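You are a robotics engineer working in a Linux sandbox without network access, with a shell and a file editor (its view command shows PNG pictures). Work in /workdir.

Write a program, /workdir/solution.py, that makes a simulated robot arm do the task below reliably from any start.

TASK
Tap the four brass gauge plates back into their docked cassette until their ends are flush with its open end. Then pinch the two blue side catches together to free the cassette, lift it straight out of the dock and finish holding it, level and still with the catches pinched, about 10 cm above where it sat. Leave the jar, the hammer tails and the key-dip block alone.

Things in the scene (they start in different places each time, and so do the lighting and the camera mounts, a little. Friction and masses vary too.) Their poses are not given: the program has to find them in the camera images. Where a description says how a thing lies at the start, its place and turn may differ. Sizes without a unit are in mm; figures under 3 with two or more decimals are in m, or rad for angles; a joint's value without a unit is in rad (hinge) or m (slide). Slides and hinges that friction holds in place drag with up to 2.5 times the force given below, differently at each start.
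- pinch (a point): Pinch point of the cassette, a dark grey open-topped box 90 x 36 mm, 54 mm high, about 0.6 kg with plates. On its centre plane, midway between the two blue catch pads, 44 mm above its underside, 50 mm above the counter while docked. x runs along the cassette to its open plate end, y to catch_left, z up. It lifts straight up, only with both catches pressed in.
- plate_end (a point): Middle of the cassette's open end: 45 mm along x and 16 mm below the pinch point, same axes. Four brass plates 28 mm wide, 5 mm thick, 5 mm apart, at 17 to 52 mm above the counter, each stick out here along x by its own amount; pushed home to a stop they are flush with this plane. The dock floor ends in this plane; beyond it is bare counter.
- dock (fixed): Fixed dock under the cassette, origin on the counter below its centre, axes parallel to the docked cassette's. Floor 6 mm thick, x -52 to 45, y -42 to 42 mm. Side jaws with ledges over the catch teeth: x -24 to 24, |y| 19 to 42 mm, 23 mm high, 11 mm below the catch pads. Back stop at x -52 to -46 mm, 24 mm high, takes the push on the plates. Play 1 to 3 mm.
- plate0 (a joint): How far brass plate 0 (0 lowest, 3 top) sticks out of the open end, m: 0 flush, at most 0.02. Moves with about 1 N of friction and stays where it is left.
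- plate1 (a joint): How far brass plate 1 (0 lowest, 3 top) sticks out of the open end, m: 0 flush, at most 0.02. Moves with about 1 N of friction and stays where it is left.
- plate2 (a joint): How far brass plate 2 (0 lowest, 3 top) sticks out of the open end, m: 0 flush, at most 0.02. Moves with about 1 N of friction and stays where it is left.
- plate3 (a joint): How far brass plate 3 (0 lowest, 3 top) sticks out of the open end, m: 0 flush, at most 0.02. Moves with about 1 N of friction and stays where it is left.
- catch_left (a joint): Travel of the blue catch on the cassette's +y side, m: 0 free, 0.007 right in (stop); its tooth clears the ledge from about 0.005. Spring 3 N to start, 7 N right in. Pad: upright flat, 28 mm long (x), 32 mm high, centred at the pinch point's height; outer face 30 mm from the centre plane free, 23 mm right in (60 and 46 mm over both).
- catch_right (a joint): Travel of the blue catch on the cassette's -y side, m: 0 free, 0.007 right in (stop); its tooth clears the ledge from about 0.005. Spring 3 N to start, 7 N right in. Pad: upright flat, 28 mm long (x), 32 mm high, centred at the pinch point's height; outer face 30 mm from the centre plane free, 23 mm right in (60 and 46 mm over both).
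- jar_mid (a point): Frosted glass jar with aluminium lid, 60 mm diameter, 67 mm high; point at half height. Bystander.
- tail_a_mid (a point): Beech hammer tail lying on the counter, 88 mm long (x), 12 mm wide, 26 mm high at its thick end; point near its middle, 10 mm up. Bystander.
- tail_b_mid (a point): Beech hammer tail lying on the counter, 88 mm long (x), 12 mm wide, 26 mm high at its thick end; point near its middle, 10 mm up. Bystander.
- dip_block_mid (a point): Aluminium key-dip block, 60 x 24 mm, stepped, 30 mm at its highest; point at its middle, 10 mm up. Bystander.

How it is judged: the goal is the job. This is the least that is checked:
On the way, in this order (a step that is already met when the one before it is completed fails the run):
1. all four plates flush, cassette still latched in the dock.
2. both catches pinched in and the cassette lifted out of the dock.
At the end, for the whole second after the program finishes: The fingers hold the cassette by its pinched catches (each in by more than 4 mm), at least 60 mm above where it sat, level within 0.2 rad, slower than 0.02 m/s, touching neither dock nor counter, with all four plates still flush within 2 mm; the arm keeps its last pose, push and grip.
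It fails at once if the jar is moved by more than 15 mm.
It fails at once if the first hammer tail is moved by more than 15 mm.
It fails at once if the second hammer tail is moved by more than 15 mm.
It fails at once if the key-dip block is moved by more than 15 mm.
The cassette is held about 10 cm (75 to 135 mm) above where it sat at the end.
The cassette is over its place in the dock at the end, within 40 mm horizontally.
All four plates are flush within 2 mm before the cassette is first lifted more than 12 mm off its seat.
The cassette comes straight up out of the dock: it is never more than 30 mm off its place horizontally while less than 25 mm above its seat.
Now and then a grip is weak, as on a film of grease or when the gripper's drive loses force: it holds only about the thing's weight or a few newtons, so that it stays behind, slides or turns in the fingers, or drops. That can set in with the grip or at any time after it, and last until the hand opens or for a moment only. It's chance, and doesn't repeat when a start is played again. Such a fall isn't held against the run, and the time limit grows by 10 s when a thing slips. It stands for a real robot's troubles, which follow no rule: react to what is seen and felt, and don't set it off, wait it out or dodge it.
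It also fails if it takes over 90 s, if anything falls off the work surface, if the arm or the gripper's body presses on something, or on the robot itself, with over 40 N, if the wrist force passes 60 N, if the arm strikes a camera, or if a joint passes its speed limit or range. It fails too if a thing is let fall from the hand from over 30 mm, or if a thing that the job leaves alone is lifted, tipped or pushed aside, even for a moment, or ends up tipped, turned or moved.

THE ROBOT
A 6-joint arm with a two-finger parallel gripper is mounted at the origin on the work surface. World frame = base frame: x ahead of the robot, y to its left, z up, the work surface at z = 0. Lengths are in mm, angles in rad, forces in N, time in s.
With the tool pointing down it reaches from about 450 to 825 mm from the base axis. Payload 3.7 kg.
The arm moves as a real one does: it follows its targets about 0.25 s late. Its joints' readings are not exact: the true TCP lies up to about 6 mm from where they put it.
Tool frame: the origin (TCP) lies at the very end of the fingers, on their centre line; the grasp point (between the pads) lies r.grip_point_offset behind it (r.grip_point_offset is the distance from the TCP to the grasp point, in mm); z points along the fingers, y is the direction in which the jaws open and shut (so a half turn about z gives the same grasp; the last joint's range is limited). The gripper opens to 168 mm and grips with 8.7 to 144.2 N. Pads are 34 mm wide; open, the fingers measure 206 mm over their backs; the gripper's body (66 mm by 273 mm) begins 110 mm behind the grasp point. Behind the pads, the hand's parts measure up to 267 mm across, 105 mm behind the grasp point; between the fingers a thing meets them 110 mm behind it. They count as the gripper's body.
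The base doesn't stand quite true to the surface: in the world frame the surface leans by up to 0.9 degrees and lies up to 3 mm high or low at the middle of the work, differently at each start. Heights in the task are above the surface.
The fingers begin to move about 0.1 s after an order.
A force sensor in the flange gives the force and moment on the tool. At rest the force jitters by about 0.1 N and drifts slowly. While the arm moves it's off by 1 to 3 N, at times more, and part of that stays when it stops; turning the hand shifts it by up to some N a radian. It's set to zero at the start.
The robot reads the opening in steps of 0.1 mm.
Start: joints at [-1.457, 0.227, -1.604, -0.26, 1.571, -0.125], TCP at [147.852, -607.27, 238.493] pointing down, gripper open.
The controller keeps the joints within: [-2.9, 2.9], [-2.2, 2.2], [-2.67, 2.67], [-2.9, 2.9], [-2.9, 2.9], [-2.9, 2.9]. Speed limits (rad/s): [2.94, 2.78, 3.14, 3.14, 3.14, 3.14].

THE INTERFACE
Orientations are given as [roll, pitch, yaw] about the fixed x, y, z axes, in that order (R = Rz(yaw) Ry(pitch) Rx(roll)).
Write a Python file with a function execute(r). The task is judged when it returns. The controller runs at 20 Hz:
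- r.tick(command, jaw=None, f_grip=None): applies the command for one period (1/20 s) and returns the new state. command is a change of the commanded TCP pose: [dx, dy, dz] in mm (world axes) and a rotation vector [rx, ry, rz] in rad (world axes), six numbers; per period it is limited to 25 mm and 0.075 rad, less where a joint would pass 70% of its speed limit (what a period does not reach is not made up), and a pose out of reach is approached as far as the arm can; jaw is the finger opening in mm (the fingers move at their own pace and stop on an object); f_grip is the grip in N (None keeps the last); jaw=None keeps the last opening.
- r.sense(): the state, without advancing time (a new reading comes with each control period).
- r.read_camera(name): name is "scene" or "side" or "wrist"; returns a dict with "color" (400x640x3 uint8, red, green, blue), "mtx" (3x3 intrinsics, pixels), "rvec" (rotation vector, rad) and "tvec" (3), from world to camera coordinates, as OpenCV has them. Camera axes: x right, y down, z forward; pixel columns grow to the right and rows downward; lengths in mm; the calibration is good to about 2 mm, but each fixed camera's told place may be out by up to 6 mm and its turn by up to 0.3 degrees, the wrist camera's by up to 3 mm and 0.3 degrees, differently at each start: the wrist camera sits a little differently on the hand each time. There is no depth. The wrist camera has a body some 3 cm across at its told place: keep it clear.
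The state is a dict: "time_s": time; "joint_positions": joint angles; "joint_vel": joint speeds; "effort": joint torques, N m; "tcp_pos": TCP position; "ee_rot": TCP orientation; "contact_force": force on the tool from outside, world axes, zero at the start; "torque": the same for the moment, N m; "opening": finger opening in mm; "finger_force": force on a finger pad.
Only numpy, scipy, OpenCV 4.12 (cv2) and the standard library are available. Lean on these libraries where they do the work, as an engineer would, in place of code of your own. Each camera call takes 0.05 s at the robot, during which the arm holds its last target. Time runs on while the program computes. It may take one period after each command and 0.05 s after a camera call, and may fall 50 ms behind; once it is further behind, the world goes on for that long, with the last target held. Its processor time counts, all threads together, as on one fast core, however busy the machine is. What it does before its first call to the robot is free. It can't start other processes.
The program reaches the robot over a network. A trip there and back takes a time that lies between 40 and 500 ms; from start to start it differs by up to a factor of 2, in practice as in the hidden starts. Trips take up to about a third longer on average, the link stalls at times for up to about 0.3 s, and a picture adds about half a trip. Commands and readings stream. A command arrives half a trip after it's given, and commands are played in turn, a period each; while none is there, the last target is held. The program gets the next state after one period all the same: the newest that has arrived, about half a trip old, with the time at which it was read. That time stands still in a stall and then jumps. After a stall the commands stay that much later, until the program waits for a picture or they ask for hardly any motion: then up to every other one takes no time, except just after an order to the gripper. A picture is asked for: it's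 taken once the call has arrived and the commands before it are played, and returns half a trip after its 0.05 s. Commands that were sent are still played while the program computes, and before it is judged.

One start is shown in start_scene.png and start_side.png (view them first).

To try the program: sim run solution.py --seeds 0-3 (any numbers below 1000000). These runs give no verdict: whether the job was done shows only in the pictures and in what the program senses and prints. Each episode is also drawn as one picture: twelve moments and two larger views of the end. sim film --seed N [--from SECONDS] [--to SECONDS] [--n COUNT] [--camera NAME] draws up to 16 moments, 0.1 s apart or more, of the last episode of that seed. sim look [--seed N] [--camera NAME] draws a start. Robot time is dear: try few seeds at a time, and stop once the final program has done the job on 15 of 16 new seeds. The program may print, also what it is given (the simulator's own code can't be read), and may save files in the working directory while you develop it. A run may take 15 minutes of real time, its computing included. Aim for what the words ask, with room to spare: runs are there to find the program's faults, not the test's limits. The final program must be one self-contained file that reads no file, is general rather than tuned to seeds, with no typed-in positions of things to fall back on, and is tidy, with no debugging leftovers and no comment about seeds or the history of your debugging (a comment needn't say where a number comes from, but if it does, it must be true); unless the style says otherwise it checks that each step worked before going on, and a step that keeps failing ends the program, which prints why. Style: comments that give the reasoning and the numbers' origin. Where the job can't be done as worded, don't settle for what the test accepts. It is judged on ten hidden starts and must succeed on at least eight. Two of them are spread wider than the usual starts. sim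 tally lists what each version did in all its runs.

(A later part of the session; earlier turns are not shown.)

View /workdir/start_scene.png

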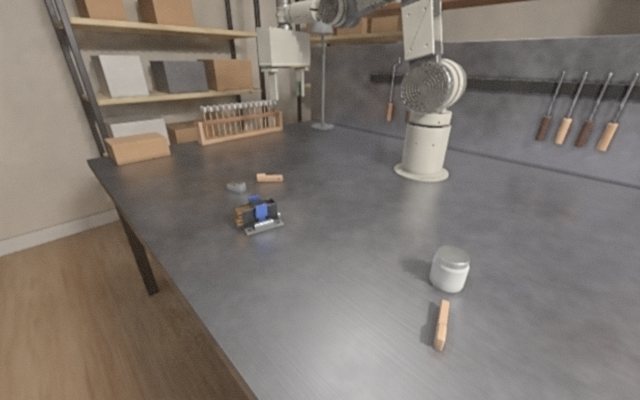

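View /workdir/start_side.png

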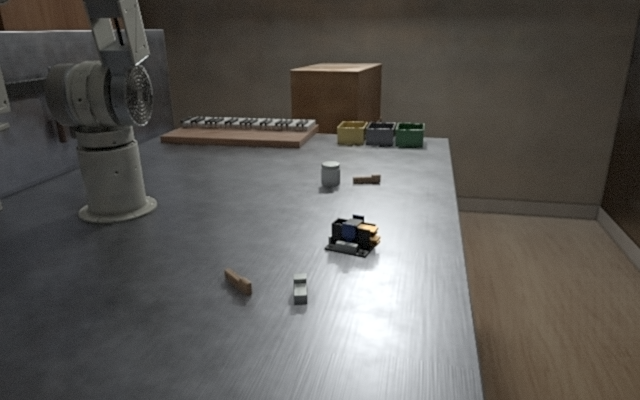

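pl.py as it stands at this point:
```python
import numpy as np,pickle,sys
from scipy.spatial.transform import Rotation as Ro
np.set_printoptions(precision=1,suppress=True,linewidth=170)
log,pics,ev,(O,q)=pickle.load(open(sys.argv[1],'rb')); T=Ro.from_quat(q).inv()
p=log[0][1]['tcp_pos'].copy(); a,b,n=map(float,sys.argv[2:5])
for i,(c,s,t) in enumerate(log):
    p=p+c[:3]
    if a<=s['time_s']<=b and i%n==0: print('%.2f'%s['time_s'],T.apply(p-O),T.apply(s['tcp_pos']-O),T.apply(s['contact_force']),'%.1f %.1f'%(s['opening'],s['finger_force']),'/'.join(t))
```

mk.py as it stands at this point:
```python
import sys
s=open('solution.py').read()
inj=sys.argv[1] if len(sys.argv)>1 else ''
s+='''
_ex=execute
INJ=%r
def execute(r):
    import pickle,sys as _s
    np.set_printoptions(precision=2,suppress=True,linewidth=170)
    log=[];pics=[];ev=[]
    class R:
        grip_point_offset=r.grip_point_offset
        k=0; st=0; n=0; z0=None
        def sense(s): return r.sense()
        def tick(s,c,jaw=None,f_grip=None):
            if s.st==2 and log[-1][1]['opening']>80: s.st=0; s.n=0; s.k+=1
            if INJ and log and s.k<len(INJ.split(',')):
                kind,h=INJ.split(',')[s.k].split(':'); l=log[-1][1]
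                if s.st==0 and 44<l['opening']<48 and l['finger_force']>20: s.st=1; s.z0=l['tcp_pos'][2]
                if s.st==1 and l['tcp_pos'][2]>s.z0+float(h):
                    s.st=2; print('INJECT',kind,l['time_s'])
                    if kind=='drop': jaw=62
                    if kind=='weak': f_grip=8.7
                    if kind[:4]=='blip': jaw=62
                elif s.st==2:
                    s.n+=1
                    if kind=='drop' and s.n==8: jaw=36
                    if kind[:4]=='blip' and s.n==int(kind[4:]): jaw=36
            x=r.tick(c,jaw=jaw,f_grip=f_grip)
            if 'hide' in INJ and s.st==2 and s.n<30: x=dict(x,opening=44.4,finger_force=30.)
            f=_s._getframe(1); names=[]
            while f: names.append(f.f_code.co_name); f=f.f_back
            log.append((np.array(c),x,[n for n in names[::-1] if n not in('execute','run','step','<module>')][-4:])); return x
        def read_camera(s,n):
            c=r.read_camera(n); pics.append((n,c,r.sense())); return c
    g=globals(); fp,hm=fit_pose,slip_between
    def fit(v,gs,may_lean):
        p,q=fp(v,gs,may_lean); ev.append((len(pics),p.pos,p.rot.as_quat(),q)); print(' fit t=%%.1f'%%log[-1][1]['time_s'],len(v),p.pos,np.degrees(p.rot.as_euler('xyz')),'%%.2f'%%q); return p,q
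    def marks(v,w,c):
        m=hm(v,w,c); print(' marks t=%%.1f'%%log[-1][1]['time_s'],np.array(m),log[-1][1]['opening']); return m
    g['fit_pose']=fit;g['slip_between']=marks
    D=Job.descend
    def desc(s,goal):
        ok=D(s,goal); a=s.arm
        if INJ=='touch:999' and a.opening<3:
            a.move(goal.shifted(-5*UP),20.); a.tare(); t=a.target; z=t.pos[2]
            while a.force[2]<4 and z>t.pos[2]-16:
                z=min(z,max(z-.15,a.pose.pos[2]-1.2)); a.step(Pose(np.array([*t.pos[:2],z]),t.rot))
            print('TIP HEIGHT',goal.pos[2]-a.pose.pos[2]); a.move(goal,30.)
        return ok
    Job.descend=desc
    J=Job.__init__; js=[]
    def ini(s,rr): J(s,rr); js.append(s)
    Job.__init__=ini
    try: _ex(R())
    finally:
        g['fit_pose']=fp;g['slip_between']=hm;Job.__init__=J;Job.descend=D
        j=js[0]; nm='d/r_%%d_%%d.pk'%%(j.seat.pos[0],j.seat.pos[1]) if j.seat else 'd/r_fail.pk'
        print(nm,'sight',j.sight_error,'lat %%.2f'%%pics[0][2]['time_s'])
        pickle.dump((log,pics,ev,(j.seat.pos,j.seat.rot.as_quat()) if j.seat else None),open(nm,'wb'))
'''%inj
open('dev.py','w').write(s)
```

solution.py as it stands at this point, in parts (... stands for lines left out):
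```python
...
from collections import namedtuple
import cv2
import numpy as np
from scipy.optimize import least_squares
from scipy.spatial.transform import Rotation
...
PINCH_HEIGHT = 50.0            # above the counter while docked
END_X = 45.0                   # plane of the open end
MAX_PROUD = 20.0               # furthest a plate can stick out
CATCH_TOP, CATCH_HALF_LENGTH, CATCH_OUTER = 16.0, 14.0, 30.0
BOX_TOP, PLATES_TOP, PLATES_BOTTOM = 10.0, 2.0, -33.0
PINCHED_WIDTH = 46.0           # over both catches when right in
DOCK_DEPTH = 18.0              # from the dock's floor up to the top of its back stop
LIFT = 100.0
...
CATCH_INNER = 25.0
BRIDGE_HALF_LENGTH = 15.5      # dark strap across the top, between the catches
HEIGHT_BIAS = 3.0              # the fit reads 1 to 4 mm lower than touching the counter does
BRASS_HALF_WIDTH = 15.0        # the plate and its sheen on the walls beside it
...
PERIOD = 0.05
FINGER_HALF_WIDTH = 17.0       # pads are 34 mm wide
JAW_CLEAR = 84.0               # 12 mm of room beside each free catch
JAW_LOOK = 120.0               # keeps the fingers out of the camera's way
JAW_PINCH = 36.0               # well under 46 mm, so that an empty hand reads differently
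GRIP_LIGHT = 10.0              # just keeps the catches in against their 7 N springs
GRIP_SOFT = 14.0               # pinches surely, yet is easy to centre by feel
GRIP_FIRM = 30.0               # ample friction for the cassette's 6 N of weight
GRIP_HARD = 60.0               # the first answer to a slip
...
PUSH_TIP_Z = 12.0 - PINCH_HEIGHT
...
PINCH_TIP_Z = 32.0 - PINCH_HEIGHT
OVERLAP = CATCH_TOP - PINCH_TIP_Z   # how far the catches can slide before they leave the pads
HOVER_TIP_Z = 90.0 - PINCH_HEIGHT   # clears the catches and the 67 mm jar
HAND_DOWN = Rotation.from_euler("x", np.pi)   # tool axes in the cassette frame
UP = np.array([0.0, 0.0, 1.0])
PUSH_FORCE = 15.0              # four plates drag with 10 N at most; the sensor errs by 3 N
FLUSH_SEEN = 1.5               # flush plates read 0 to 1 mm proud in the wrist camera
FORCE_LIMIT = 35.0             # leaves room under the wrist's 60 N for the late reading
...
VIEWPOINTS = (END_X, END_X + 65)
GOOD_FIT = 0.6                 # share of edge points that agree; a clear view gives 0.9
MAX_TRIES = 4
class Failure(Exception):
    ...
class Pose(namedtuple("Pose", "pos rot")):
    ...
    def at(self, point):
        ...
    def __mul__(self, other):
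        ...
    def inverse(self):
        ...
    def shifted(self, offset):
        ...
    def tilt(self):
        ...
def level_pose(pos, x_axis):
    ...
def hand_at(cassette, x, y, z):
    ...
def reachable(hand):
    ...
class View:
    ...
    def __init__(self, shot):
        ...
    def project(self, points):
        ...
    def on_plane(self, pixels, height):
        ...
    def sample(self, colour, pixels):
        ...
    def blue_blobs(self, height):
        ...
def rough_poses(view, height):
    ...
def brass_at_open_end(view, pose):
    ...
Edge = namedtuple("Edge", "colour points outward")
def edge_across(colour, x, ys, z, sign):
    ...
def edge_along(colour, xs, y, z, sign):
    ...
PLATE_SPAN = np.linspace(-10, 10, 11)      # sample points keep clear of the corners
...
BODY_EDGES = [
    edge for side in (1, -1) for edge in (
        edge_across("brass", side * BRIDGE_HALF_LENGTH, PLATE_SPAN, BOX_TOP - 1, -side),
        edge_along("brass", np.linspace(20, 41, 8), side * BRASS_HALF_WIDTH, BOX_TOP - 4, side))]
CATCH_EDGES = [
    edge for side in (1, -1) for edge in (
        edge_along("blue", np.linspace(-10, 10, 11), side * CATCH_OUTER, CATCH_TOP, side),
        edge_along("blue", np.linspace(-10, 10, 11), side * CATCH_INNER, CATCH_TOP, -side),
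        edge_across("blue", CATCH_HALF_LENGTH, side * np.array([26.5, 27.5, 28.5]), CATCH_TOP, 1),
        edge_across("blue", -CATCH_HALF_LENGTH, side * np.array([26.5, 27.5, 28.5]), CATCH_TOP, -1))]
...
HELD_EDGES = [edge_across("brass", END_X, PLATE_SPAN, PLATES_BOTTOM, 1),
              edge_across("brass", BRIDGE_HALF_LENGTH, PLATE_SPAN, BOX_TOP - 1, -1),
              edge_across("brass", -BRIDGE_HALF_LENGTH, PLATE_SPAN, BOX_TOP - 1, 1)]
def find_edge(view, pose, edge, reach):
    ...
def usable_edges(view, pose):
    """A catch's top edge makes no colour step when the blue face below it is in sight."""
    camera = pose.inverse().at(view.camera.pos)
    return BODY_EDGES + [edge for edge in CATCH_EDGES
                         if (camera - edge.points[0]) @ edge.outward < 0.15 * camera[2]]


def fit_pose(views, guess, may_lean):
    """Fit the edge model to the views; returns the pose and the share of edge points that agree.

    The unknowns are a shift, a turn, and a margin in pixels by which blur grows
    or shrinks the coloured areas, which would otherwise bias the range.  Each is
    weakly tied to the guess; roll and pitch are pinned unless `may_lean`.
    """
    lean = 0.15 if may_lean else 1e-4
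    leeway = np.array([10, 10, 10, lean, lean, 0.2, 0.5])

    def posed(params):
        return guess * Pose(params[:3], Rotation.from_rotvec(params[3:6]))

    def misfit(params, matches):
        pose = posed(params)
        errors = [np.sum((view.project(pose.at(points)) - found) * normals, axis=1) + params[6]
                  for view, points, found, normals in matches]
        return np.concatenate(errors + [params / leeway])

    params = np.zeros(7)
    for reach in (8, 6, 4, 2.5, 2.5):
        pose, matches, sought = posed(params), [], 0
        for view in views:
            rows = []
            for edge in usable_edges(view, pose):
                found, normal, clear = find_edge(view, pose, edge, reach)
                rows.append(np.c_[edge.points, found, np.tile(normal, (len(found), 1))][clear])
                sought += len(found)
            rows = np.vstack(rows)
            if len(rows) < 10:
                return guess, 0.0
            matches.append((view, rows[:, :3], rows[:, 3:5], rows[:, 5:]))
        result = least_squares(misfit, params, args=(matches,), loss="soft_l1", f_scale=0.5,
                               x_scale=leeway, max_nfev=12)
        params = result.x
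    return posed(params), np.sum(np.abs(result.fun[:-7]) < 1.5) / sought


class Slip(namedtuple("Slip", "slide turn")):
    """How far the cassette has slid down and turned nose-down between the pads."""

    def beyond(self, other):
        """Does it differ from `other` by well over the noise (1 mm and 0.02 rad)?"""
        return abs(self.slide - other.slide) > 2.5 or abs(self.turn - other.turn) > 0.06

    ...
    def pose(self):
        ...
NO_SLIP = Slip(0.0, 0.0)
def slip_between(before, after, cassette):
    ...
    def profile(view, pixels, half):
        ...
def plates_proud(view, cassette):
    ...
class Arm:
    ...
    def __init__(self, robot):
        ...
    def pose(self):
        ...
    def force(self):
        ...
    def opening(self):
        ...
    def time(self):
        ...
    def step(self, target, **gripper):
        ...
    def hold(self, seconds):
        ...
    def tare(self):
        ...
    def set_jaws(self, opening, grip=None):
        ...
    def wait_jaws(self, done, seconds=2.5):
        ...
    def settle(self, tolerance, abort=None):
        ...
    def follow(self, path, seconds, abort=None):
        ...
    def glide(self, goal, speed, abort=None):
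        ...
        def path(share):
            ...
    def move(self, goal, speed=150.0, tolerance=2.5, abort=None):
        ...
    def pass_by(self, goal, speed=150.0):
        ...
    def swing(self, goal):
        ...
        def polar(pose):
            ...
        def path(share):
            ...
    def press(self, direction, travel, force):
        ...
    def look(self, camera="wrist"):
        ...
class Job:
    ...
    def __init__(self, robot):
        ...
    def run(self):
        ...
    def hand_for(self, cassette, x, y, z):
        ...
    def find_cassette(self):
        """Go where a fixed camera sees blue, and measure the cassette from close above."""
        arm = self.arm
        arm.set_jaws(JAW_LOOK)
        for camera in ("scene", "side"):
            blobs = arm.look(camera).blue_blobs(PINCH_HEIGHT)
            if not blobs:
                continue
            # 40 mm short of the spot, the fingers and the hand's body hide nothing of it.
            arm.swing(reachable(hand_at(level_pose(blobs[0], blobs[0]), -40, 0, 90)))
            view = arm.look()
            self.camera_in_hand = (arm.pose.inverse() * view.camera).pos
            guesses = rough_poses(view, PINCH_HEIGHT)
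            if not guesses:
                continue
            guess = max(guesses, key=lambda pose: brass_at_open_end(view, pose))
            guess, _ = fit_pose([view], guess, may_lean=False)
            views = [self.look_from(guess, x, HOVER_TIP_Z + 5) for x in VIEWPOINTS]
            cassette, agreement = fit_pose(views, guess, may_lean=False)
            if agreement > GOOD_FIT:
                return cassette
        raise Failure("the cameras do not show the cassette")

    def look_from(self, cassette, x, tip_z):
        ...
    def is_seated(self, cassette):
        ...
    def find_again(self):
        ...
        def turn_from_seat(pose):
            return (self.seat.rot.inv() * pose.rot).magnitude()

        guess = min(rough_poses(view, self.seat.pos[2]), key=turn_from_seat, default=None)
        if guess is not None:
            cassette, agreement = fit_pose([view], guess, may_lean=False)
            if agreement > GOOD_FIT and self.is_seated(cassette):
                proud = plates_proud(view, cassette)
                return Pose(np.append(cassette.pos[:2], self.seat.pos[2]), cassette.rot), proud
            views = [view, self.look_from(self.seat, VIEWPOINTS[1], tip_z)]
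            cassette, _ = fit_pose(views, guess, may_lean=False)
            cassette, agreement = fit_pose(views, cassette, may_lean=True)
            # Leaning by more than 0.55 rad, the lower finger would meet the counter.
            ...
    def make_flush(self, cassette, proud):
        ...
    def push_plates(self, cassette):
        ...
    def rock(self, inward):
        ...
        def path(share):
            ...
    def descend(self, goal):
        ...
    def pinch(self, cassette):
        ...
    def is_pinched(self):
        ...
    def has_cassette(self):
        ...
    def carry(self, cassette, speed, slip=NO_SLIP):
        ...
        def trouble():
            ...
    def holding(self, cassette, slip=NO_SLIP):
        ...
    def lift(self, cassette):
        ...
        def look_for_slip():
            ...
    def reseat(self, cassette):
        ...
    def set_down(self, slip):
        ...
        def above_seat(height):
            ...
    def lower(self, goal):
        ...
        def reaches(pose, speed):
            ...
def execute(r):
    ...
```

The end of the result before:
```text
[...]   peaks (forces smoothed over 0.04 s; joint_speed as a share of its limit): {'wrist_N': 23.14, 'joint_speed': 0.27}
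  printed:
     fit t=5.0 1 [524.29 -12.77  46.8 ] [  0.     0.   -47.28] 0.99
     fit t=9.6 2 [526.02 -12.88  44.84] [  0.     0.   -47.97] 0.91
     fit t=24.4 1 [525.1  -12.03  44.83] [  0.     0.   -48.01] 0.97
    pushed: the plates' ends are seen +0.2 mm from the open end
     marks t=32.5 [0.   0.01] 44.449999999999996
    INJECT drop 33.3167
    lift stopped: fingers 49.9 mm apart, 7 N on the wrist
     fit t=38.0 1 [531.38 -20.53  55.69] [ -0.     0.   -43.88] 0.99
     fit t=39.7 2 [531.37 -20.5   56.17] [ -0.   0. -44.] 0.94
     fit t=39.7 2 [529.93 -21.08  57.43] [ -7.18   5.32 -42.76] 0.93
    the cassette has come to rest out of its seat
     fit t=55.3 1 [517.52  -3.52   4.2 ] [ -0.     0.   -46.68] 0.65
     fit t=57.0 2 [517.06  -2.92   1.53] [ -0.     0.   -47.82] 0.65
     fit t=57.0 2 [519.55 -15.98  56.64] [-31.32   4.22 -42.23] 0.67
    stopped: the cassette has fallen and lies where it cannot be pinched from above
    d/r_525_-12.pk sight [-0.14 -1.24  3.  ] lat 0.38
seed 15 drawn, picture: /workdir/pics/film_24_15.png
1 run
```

```bash
cd /workdir; python3 pl.py d/r_525_-12.pk 41 54 3; python3 -c "
import pickle,cv2,numpy as np
log,pics,ev,_=pickle.load(open('d/r_525_-12.pk','rb'))
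W=[c['color'] for n,c,s in pics if n=='wrist'][-4:]
cv2.imwrite('m.png',np.hstack([cv2.resize(w[70:290,240:420,::-1],None,fx=2.5,fy=2.5,interpolation=cv2.INTER_CUBIC) for w in W]))
"; sim film --seed 15 --from 44 --to 54 --n 12 --camera wrist
```

View /workdir/m.png

```text
41.07 [13.4  2.  55.2] [14.1  1.4 56.1] [-0.5 -1.  -0.3] 83.9 0.0 desc/descend/tare/hold
41.22 [13.4  2.  55.2] [13.9  1.5 55.9] [-0.6 -0.9  0.4] 83.9 0.0 desc/descend/tare/hold
41.39 [13.2  1.6 52.6] [13.8  1.7 55.8] [-0.6 -0.9  0.5] 83.9 0.0 descend/move/glide/follow
41.54 [12.6  0.7 45.3] [13.8  1.7 55.8] [-0.6 -0.8  0.9] 83.9 0.0 descend/move/glide/follow
41.69 [11.7 -0.8 34.7] [13.7  1.7 55.6] [-1.2 -0.9  0.4] 83.9 0.0 descend/move/glide/follow
41.84 [10.7 -2.4 22.5] [14.2  2.  53.9] [-0.2 -1.   1.2] 83.9 0.0 descend/move/glide/follow
41.99 [ 9.8 -3.9 11.1] [13.1  1.1 47.5] [-1.2 -0.5  1.2] 83.9 0.0 descend/move/glide/follow
42.13 [ 9.1 -5.1  2.5] [12.1 -0.1 38.6] [-1.2 -0.7  1.1] 83.9 0.0 descend/move/glide/follow
42.29 [ 8.8 -5.7 -1.8] [11.3 -1.9 26.9] [-0.8 -0.6 -0.1] 83.9 0.0 descend/move/glide/follow
42.42 [ 8.7 -5.7 -2.1] [10.6 -3.4 17.2] [-1.  -1.1 -0.1] 83.9 0.0 desc/descend/move/settle
42.59 [ 8.7 -5.7 -2.1] [ 9.7 -4.9  7.2] [-1.3 -0.3 -0.1] 83.9 0.0 desc/descend/move/settle
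42.74 [ 8.7 -5.7 -2.1] [ 9.3 -5.6  2. ] [-1.  -1.   0.2] 83.9 0.0 desc/descend/move/settle
42.89 [ 8.7 -5.7 -2.1] [ 9.3 -5.7  0.1] [-0.6 -0.5  0.4] 83.9 0.0 desc/descend/move/settle
43.01 [ 8.7 -5.7 -2.1] [ 9.3 -5.7 -0.5] [-1.3 -0.4  0.6] 83.9 0.0 desc/descend/move/settle
43.17 [ 8.7 -5.7 -2.1] [ 9.3 -5.8 -1. ] [-0.5 -0.2  0.4] 83.9 0.0 main/pinch/tare/hold
43.33 [ 8.7 -5.7 -2.1] [ 9.2 -5.9 -1.3] [-0.9 -0.9  0.7] 83.9 0.0 main/pinch/tare/hold
43.49 [ 8.7 -5.7 -2.1] [ 9.2 -5.9 -1.4] [-1.2 -0.7  0.8] 83.9 0.0 main/pinch/wait_jaws
43.63 [ 8.7 -5.7 -2.1] [ 9.1 -6.  -1.5] [-0.8 -0.9  0.9] 83.9 0.0 main/pinch/wait_jaws
43.78 [ 8.7 -5.7 -2.1] [ 9.1 -6.  -1.5] [-0.9 -0.8  0.8] 82.2 0.0 main/pinch/wait_jaws
43.94 [ 8.7 -5.7 -2.1] [ 9.1 -6.  -1.5] [-1.4 -0.7  1.1] 60.8 0.7 main/pinch/wait_jaws
44.04 [ 8.7 -5.7 -2.1] [ 9.2 -6.1 -1.5] [-3.   5.3 -0.9] 45.5 11.5 main/pinch/hold
44.24 [ 8.7 -5.7 -2.1] [ 9.3 -6.2 -1.5] [-1.  -0.2  1. ] 45.3 13.8 main/pinch/hold
44.38 [ 8.7 -5.7 -2.1] [ 9.3 -6.2 -1.5] [-0.7 -0.3  0.9] 45.3 13.8 main/pinch/hold
44.52 [ 8.7 -5.7 -2.1] [ 9.3 -6.2 -1.5] [-0.5 -0.3  0.9] 45.3 13.8 main/pinch
44.67 [ 8.7 -5.7 -2.1] [ 9.3 -6.2 -1.5] [-0.9  0.1  1. ] 45.3 13.8 main/pinch
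44.83 [ 8.8 -5.6 -0.9] [ 9.3 -6.1 -1.5] [-1.3  0.1  1.4] 44.3 29.8 carry/move/glide/follow
44.96 [ 9.  -5.3  4.8] [ 9.3 -6.1 -1.5] [-1.1  0.   1.8] 44.3 29.8 carry/move/glide/follow
45.14 [ 9.3 -4.7 13.5] [ 9.3 -6.1 -1.5] [-1.4 -0.   2.4] 44.3 29.8 carry/move/glide/follow
45.29 [ 9.6 -4.2 22.1] [ 8.8 -6.4 -1.2] [ 0.  -0.3 -5.5] 44.3 29.8 carry/move/glide/follow
45.42 [ 9.8 -3.8 27.8] [ 8.3 -6.4  1.6] [-0.7 -1.  -5.2] 44.3 29.8 carry/move/glide/follow
45.54 [ 9.8 -3.7 29. ] [ 9.2 -5.6  8.1] [-0.9 -0.7 -5.8] 44.3 29.8 reseat/carry/move/settle
45.74 [ 9.8 -3.7 29. ] [10.  -4.8 19. ] [-0.3 -0.6 -6.4] 44.3 29.8 reseat/carry/move/settle
45.83 [ 9.8 -3.7 29. ] [10.2 -4.6 23. ] [-1.3 -0.9 -4.9] 44.3 29.8 reseat/carry/move/settle
46.04 [ 9.8 -3.7 29. ] [10.3 -4.2 27.7] [-1.  -0.5 -5.3] 44.3 29.8 reseat/carry/move/settle
46.19 [ 9.8 -3.7 29. ] [10.1 -4.1 28.5] [-0.9 -0.4 -5.4] 44.3 29.8 reseat/carry/move/settle
46.33 [ 5.6 -2.5 24. ] [10.1 -4.  28.9] [-0.8 -0.3 -5.7] 44.3 29.8 lower/reaches/glide/follow
46.48 [ 1.4 -1.2 19. ] [10.1 -4.  29.3] [-1.  -0.3 -5.8] 44.3 29.8 reseat/set_down/lower/set_jaws
46.64 [ 1.4 -1.2 16.5] [10.2 -3.9 29.4] [-0.8 -0.1 -5.6] 44.3 29.8 lower/reaches/glide/follow
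46.79 [ 1.4 -1.2 11.1] [ 7.4 -3.  26. ] [-0.2 -0.9 -5.9] 45.6 10.1 lower/reaches/glide/follow
46.94 [ 1.4 -1.2  7.3] [ 3.4 -2.2 21. ] [-1.1 -0.8 -4.7] 45.6 9.9 lower/reaches/glide/follow
47.09 [ 1.4 -1.2  7. ] [ 2.6 -1.5 18. ] [-0.9 -0.2 -4.9] 45.6 9.9 main/reseat/set_down/hold
47.22 [ 1.4 -1.2  7. ] [ 2.2 -1.5 14.1] [-0.5 -1.1 -5.8] 45.6 9.9 main/reseat/set_down/hold
47.39 [ 1.4 -1.2  7. ] [ 1.6 -1.8  9.5] [-0.8 -0.6 -5.3] 45.6 9.9 main/reseat/set_down/hold
47.54 [ 1.4 -1.2  7. ] [ 1.7 -1.5  8.4] [-1.  -0.8 -5.5] 45.6 9.9 main/reseat/set_down/hold
47.68 [ 1.4 -1.2  7. ] [ 1.8 -1.4  8.1] [-0.8 -0.6 -5.2] 45.6 9.9 reseat/set_down/tare/hold
47.84 [ 1.4 -1.2  7. ] [ 1.8 -1.4  7.8] [-0.6 -0.6 -4.9] 45.6 9.9 reseat/set_down/tare/hold
47.99 [ 1.4 -1.2  6.1] [ 1.7 -1.4  7.7] [-0.9 -0.3 -4.9] 45.6 9.9 main/reseat/set_down/press
48.14 [ 1.4 -1.2  5.4] [ 1.7 -1.4  7.6] [-1.  -0.6 -4.8] 45.6 9.9 main/reseat/set_down/press
48.29 [ 1.4 -1.2  5.4] [ 1.8 -1.4  7.5] [-0.8 -0.3 -5.2] 45.6 9.9 main/reseat/set_down/press
48.44 [ 1.4 -1.2  5.1] [ 1.7 -1.4  6.9] [-0.8 -0.4 -5.7] 45.6 9.9 main/reseat/set_down/press
48.57 [ 1.4 -1.2  4.2] [ 1.6 -1.5  6.3] [-0.9 -0.7 -5.1] 45.6 9.9 main/reseat/set_down/press
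48.73 [ 1.4 -1.2  3.8] [ 1.7 -1.5  6. ] [-0.6 -0.6 -5. ] 45.6 9.9 main/reseat/set_down/press
48.87 [ 1.4 -1.2  3.6] [ 1.8 -1.4  5.7] [-0.8 -1.  -5.1] 45.6 9.9 main/reseat/set_down/press
49.02 [ 1.4 -1.2  3.1] [ 1.7 -1.5  5. ] [-0.8 -0.8 -4.8] 45.6 9.9 main/reseat/set_down/press
49.17 [ 1.4 -1.2  2.5] [ 1.7 -1.5  4.6] [-0.8 -0.2 -5.5] 45.6 9.9 main/reseat/set_down/press
49.33 [ 1.4 -1.2  2.2] [ 1.7 -1.5  4.3] [-0.4 -0.2 -5.3] 45.6 9.9 main/reseat/set_down/press
49.49 [ 1.4 -1.2  1.8] [ 1.7 -1.4  3.8] [-0.8 -0.4 -5.4] 45.6 9.9 main/reseat/set_down/press
49.62 [ 1.4 -1.2  1.3] [ 1.7 -1.5  3.3] [-0.8 -0.5 -5.1] 45.6 9.9 main/reseat/set_down/press
49.78 [ 1.4 -1.2  0.8] [ 1.7 -1.5  2.9] [-1.2 -0.7 -4.9] 45.6 9.9 main/reseat/set_down/press
49.93 [ 1.4 -1.2  0.5] [ 1.7 -1.4  2.5] [-0.9 -0.7 -5. ] 45.6 9.9 main/reseat/set_down/press
50.08 [ 1.4 -1.2 -0. ] [ 1.7 -1.5  2. ] [-0.7 -0.7 -4.9] 45.6 9.9 main/reseat/set_down/press
50.23 [ 1.4 -1.2 -0.6] [ 1.7 -1.5  1.5] [-1.  -0.8 -5. ] 45.6 9.9 main/reseat/set_down/press
50.39 [ 1.4 -1.2 -0.9] [ 1.7 -1.5  1.2] [-0.9 -0.8 -5. ] 45.6 9.9 main/reseat/set_down/press
50.53 [ 1.4 -1.2 -1.3] [ 1.8 -1.5  0.7] [-0.6 -0.8 -5. ] 45.6 9.9 main/reseat/set_down/press
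50.67 [ 1.4 -1.2 -1.8] [ 1.7 -1.5  0.2] [-0.6 -1.1 -4.9] 45.6 9.9 main/reseat/set_down/press
50.84 [ 1.4 -1.2 -2.3] [ 1.7 -1.5 -0.2] [-0.8 -0.8 -5.1] 45.6 9.9 main/reseat/set_down/press
50.99 [ 1.4 -1.2 -2.7] [ 1.7 -1.5 -0.6] [-0.9 -0.8 -4.8] 45.6 9.9 main/reseat/set_down/press
51.13 [ 1.4 -1.2 -3.1] [ 1.7 -1.5 -1. ] [-0.5 -1.4 -5.2] 45.6 9.9 main/reseat/set_down/press
51.27 [ 1.4 -1.2 -4.2] [ 1.7 -1.5 -1.5] [-0.6 -1.  -5. ] 45.6 9.9 lower/reaches/glide/follow
51.43 [ 1.4 -1.2 -9.1] [ 1.7 -1.5 -1.9] [-0.6 -0.9 -5.1] 45.6 9.9 lower/reaches/glide/follow
51.58 [  1.4  -1.2 -13.9] [ 1.7 -1.5 -2.3] [-0.9 -1.3 -5.1] 45.6 9.9 lower/reaches/glide/follow
51.73 [  1.4  -1.2 -15. ] [ 1.9 -1.5 -3.1] [-0.9 -1.3 -4.9] 45.6 9.9 main/find_again/hold
51.86 [  1.4  -1.2 -15. ] [ 2.3 -1.1 -5.5] [-7.2 -3.8 13.9] 45.5 10.0 main/find_again/hold
52.03 [  1.4  -1.2 -15. ] [ 3.7 -0.8 -8.8] [-5.2 -7.7 18.9] 45.7 10.0 main/find_again/hold
52.17 [  1.4  -1.2 -15. ] [  3.6  -0.8 -11.2] [-6.  -6.2 18.4] 45.7 10.0 main/find_again/hold
52.32 [  1.4  -1.2 -15. ] [  3.6  -0.8 -12.2] [-6.7 -5.8 18.3] 45.7 10.0 main/find_again/wait_jaws
52.49 [  1.4  -1.2 -15. ] [  3.6  -0.8 -12.6] [-7.7 -7.1 20.5] 45.7 10.0 main/find_again/wait_jaws
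52.64 [  1.4  -1.2 -15. ] [  3.5  -0.7 -12.7] [-2.8 -4.9  6.1] 48.9 2.8 main/find_again/wait_jaws
52.79 [  1.4  -1.2 -15. ] [  2.6  -1.2 -13.9] [-1.1 -0.3  0.4] 70.0 0.0 main/find_again/wait_jaws
52.92 [  1.4  -1.2 -13.4] [  2.1  -1.3 -14.3] [-1.  -0.1  0.5] 88.9 0.0 find_again/pass_by/glide/follow
53.07 [ 1.4 -1.2  8.4] [  1.9  -1.4 -14.5] [-1.  -0.3  0.6] 93.7 0.0 find_again/pass_by/glide/follow
53.24 [ 1.4 -1.2 41.6] [  1.7  -1.5 -14.6] [-0.7 -0.4  0.7] 94.0 0.0 find_again/pass_by/glide/follow
53.37 [ 1.4 -1.2 63.4] [  0.2  -2.7 -14.3] [-0.3 -1.  -0.8] 94.0 0.0 find_again/pass_by/glide/follow
53.52 [ 1.4 -1.2 65. ] [-0.3 -3.  -0.6] [-1.2 -0.8 -1.6] 94.0 0.0 main/find_again/pass_by
53.66 [ 1.4 -1.2 65. ] [ 1.3 -1.8 22.4] [-1.4  0.3 -0.2] 94.0 0.0 main/find_again/pass_by
53.82 [-9.3 -4.6 65. ] [ 3.  -0.5 48.5] [-0.8 -0.9  1.2] 94.0 0.0 look_from/move/glide/follow
53.99 [-38.4 -13.8  65. ] [ 2.3 -1.  60.5] [-1.  -0.7  0.3] 94.0 0.0 look_from/move/glide/follow
picture: /workdir/pics/part_2_15.png
```

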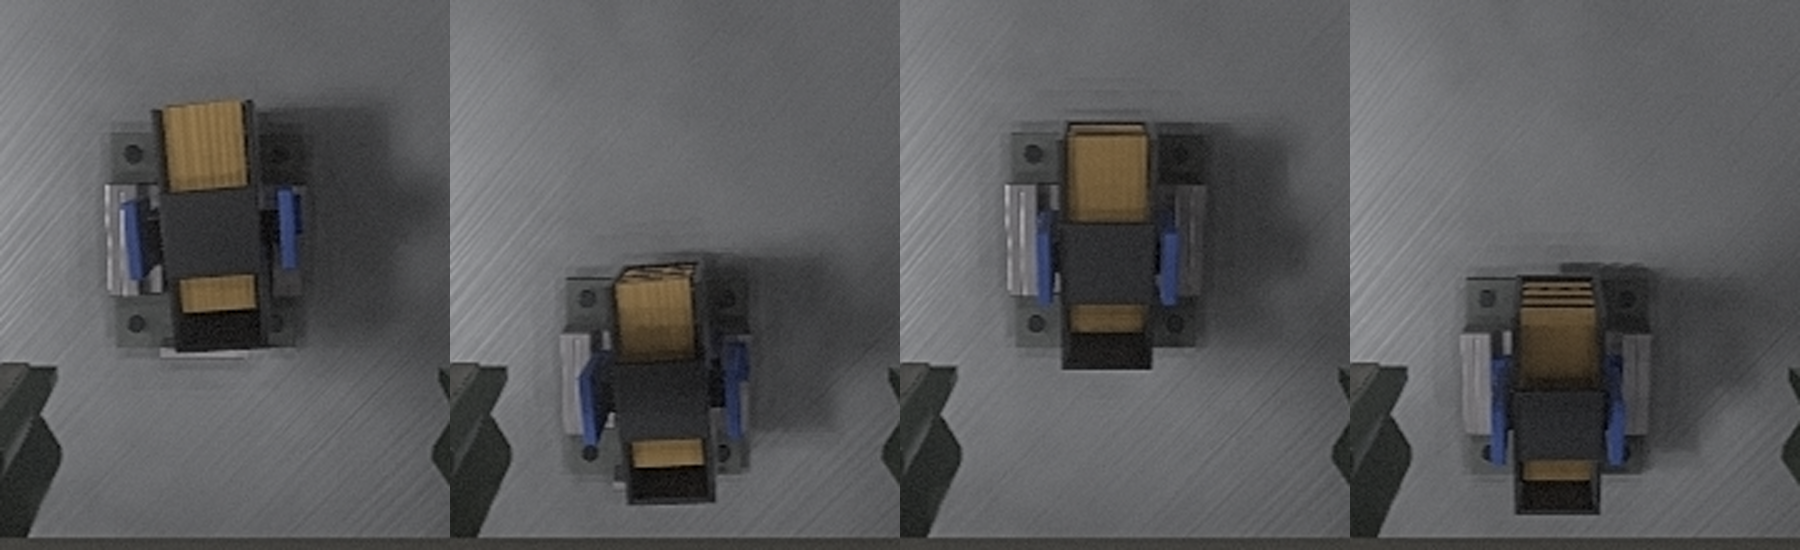

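```bash
cd /workdir; cat > t6.py <<'E'
import pickle,numpy as np,glob,sys,importlib
S=importlib.import_module(sys.argv[1] if len(sys.argv)>1 else 'solution'); globals().update(vars(S))
np.set_printoptions(precision=1,suppress=True)
A=[]
for f in sorted(glob.glob('d/r_[0-9]*.pk')):
    log,pics,ev,_=pickle.load(open(f,'rb'))
    n,p,q,_=ev[1]; V=[View(x[1]) for x in pics[n-2:n]]; g=Pose(p,Rotation.from_quat(q))
    if np.linalg.norm(V[0].camera.pos-V[1].camera.pos)<50: continue
    c,a=fit_pose(V,g,True); d=g.inverse()*c; A.append([*d.pos,*np.degrees(d.rot.as_rotvec())])
print(np.array(A).T); print('mean',np.mean(A,0),'sd',np.std(A,0))
for f,k in (('d/r_612_-42.pk',-4),('d/r_612_-42.pk',-2),('d/r_525_-12.pk',-4),('d/r_525_-12.pk',-2),('d/r_533_24.pk',7),('d/r_525_-11.pk',7),('d/r_525_-11.pk',9)):
    log,pics,ev,(O,q)=pickle.load(open(f,'rb')); seat=Pose(O,Rotation.from_quat(q))
    V=[View(p[1]) for p in (pics[k],pics[k+1])]
    g=min(rough_poses(V[0],O[2]),key=lambda p:(seat.rot.inv()*p.rot).magnitude())
    c,_=fit_pose(V,g,False); c,a=fit_pose(V,c,True); d=seat.inverse()*c; print(f,d.pos,np.degrees(d.rot.as_euler('xyz')),round(a,2),end=' | ')
    c,a=fit_pose(V,g,True);c,a=fit_pose(V,c,True); d=seat.inverse()*c; print(d.pos,np.degrees(d.rot.as_euler('xyz')),round(a,2))
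E
python3 t6.py
```

```text
[[-0.9 -0.2 -0.4 -0.7  0.  -0.8 -0.8  0.  -0.1 -1.1 -1.7  0.1 -0.3 -0.5
   1.   0.3  1.2  1.2]
 [ 0.2 -0.7  1.1  0.1  0.8  0.2  0.2 -0.   0.7  0.5 -0.5 -1.   0.8  0.8
  -1.3  0.2  1.1  1.1]
 [-0.7  0.3  1.  -0.5  2.1  0.2  0.2  0.1  1.  -0.9 -1.2  1.   0.9  0.1
   1.7  0.2  2.4  2.4]
 [ 0.4 -3.2  5.5  0.6  4.6  1.   1.  -0.2  3.9  2.3 -2.  -4.8  4.2  3.9
  -6.1  1.1  5.8  5.8]
 [ 3.3  1.2  3.9  3.4  2.2  4.2  4.2  0.2  2.4  4.4  7.2  0.9  2.7  3.6
  -2.5 -1.1 -3.1 -3.1]
 [-0.1  0.7 -1.3 -0.1 -0.8 -0.3 -0.3  0.1 -0.9 -0.5  0.5  1.  -0.8 -0.9
   1.3 -0.3 -1.1 -1.1]]
mean [-0.2  0.2  0.6  1.3  1.9 -0.3] sd [0.8 0.7 1.  3.5 2.8 0.7]
d/r_612_-42.pk [43.1  1.1 10.2] [22.1 14.6 -7.3] 1.0 | [43.2  1.1 10.4] [22.3 14.7 -7.3] 1.0
d/r_612_-42.pk [10.3 11.4 24.3] [ 36.2  34.1 -14.4] 0.47 | [2.9 7.6 3.2] [20.7 16.6 -3.6] 0.68
d/r_525_-12.pk [10.  -2.5 12.6] [-7.2  5.3  5.2] 0.93 | [10.  -2.5 12.7] [-7.3  5.4  5.2] 0.95
d/r_525_-12.pk [-0.8 -6.8 11.8] [-31.3   4.2   5.7] 0.67 | [-0.9  7.1 11.8] [30.2  4.7 -6.5] 0.71
d/r_533_24.pk [ 0.8 -8.6  5.1] [18.1  5.   0.4] 0.92 | [ 0.8 -8.5  5.2] [18.2  5.   0.3] 0.92
d/r_525_-11.pk [4.8 8.  6.8] [-17.4   5.7   6.8] 0.99 | [4.8 8.  6.8] [-17.3   5.8   6.7] 1.0
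d/r_525_-11.pk [ 3.1 -5.6  8.5] [19.8  4.7  0.7] 0.89 | [ 3.2 -5.6  8.3] [19.6  4.5  0.8] 0.89
```

```bash
cd /workdir; python3 - <<'E'
s=open('solution.py').read()
def rep(a,b):
    global s
    assert a in s,a
    s=s.replace(a,b)
def between(a,b,new):
    global s
    i=s.index(a); j=s.index(b,i) if b else len(s)
    s=s[:i]+new+s[j:]
between("def fit_pose","class Slip",'''def fit_pose(views, guess, free=()):
    """Fit the edge model to the views; returns the pose and the share of edge points that agree.

    The unknowns are a shift, a turn, how far the catches are in, and a margin in
    pixels by which blur grows or shrinks the coloured areas, which would otherwise
    bias the range.  Each is weakly tied to the guess.  "roll", "pitch" and "catches"
    are pinned, as for a docked cassette, unless named in `free`.
    """
    roll, pitch, catches = (leeway if name in free else 1e-4 for name, leeway in
                            (("roll", 0.15), ("pitch", 0.15), ("catches", 3.0)))
    leeway = np.array([10, 10, 10, roll, pitch, 0.2, catches, 0.5])

    def posed(params):
        return guess * Pose(params[:3], Rotation.from_rotvec(params[3:6]))

    def pressed(points, params):
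        on_catch = np.abs(points[:, 1]) >= CATCH_INNER
        return points - np.outer(on_catch * np.sign(points[:, 1]), [0, params[6], 0])

    def misfit(params, matches):
        pose = posed(params)
        errors = [np.sum((view.project(pose.at(pressed(points, params))) - found) * normals, axis=1)
                  + params[7] for view, points, found, normals in matches]
        return np.concatenate(errors + [params / leeway])

    params = np.zeros(len(leeway))
    for reach in (8, 6, 4, 2.5, 2.5):
        pose, matches, sought = posed(params), [], 0
        for view in views:
            rows = []
            for edge in usable_edges(view, pose):
                shifted = edge._replace(points=pressed(edge.points, params))
                found, normal, clear = find_edge(view, pose, shifted, reach)
                rows.append(np.c_[edge.points, found, np.tile(normal, (len(found), 1))][clear])
                sought += len(found)
            rows = np.vstack(rows)
            if len(rows) < 10:
                return guess, 0.0
            matches.append((view, rows[:, :3], rows[:, 3:5], rows[:, 5:]))
        result = least_squares(misfit, params, args=(matches,), loss="soft_l1", f_scale=0.5,
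                               x_scale=leeway, max_nfev=12)
        params = result.x
    return posed(params), np.sum(np.abs(result.fun[:-len(leeway)]) < 1.5) / sought


def fit_fallen(views, guess):
    """Fit a cassette that may lean, and whose catches the ledges may hold in."""
    pose, _ = fit_pose(views, guess, ("roll", "catches"))
    pitched, agreement = fit_pose(views, pose, ("roll", "pitch", "catches"))
    # From above, pitch reads to about 0.05 rad only, enough to miss the teeth's pockets.
    # A reading that small means it lies along the floor or the jaws, which are level.
    if abs(pitched.rot.as_euler("xyz")[1]) > 0.15:
        return pitched, agreement
    return fit_pose(views, pose, ("roll", "catches"))


''')
rep('''            cassette, _ = fit_pose(views, guess, may_lean=False)
            cassette, agreement = fit_pose(views, cassette, may_lean=True)
''','''            cassette, agreement = fit_fallen(views, guess)
''')
s=s.replace(", may_lean=False","")
rep("Leaning by more than 0.55 rad, the lower finger would meet the counter","Leaning by more than 0.55 rad, it would bring the lower finger too near the counter")
open('solution.py','w').write(s)
m=open('mk.py').read()
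m=m.replace("def fit(v,gs,may_lean)","def fit(v,gs,may_lean=())")
open('mk.py','w').write(m)
t=open('t6.py').read()
t=t[:t.index("A=[]")]+t[t.index("for f,k in"):t.index("    c,_=fit_pose(V,g,False)")]+"    c,a=fit_fallen(V,g); d=seat.inverse()*c; print(f,d.pos,np.degrees(d.rot.as_euler('xyz')),round(a,2))\n"
open('t6.py','w').write(t)
E
python3 t6.py
```

```text
d/r_612_-42.pk [43.4  1.4 10. ] [23.7 13.5 -7.5] 1.0
d/r_612_-42.pk [4.3 2.6 5.1] [-21.4   6.4  -1.8] 0.92
d/r_525_-12.pk [11.1 -2.3 13.6] [-6.6  0.   5.3] 0.95
d/r_525_-12.pk [-1.1 -0.2  9. ] [-1.4  0.  -0. ] 0.91
d/r_533_24.pk [ 2.  -7.7  7.2] [21.1  0.3 -0.7] 0.92
d/r_525_-11.pk [6.  7.6 7.9] [-18.6   0.1   7.4] 0.96
d/r_525_-11.pk [ 4.3 -4.7 10.9] [22.8  0.2 -0.4] 0.87
```

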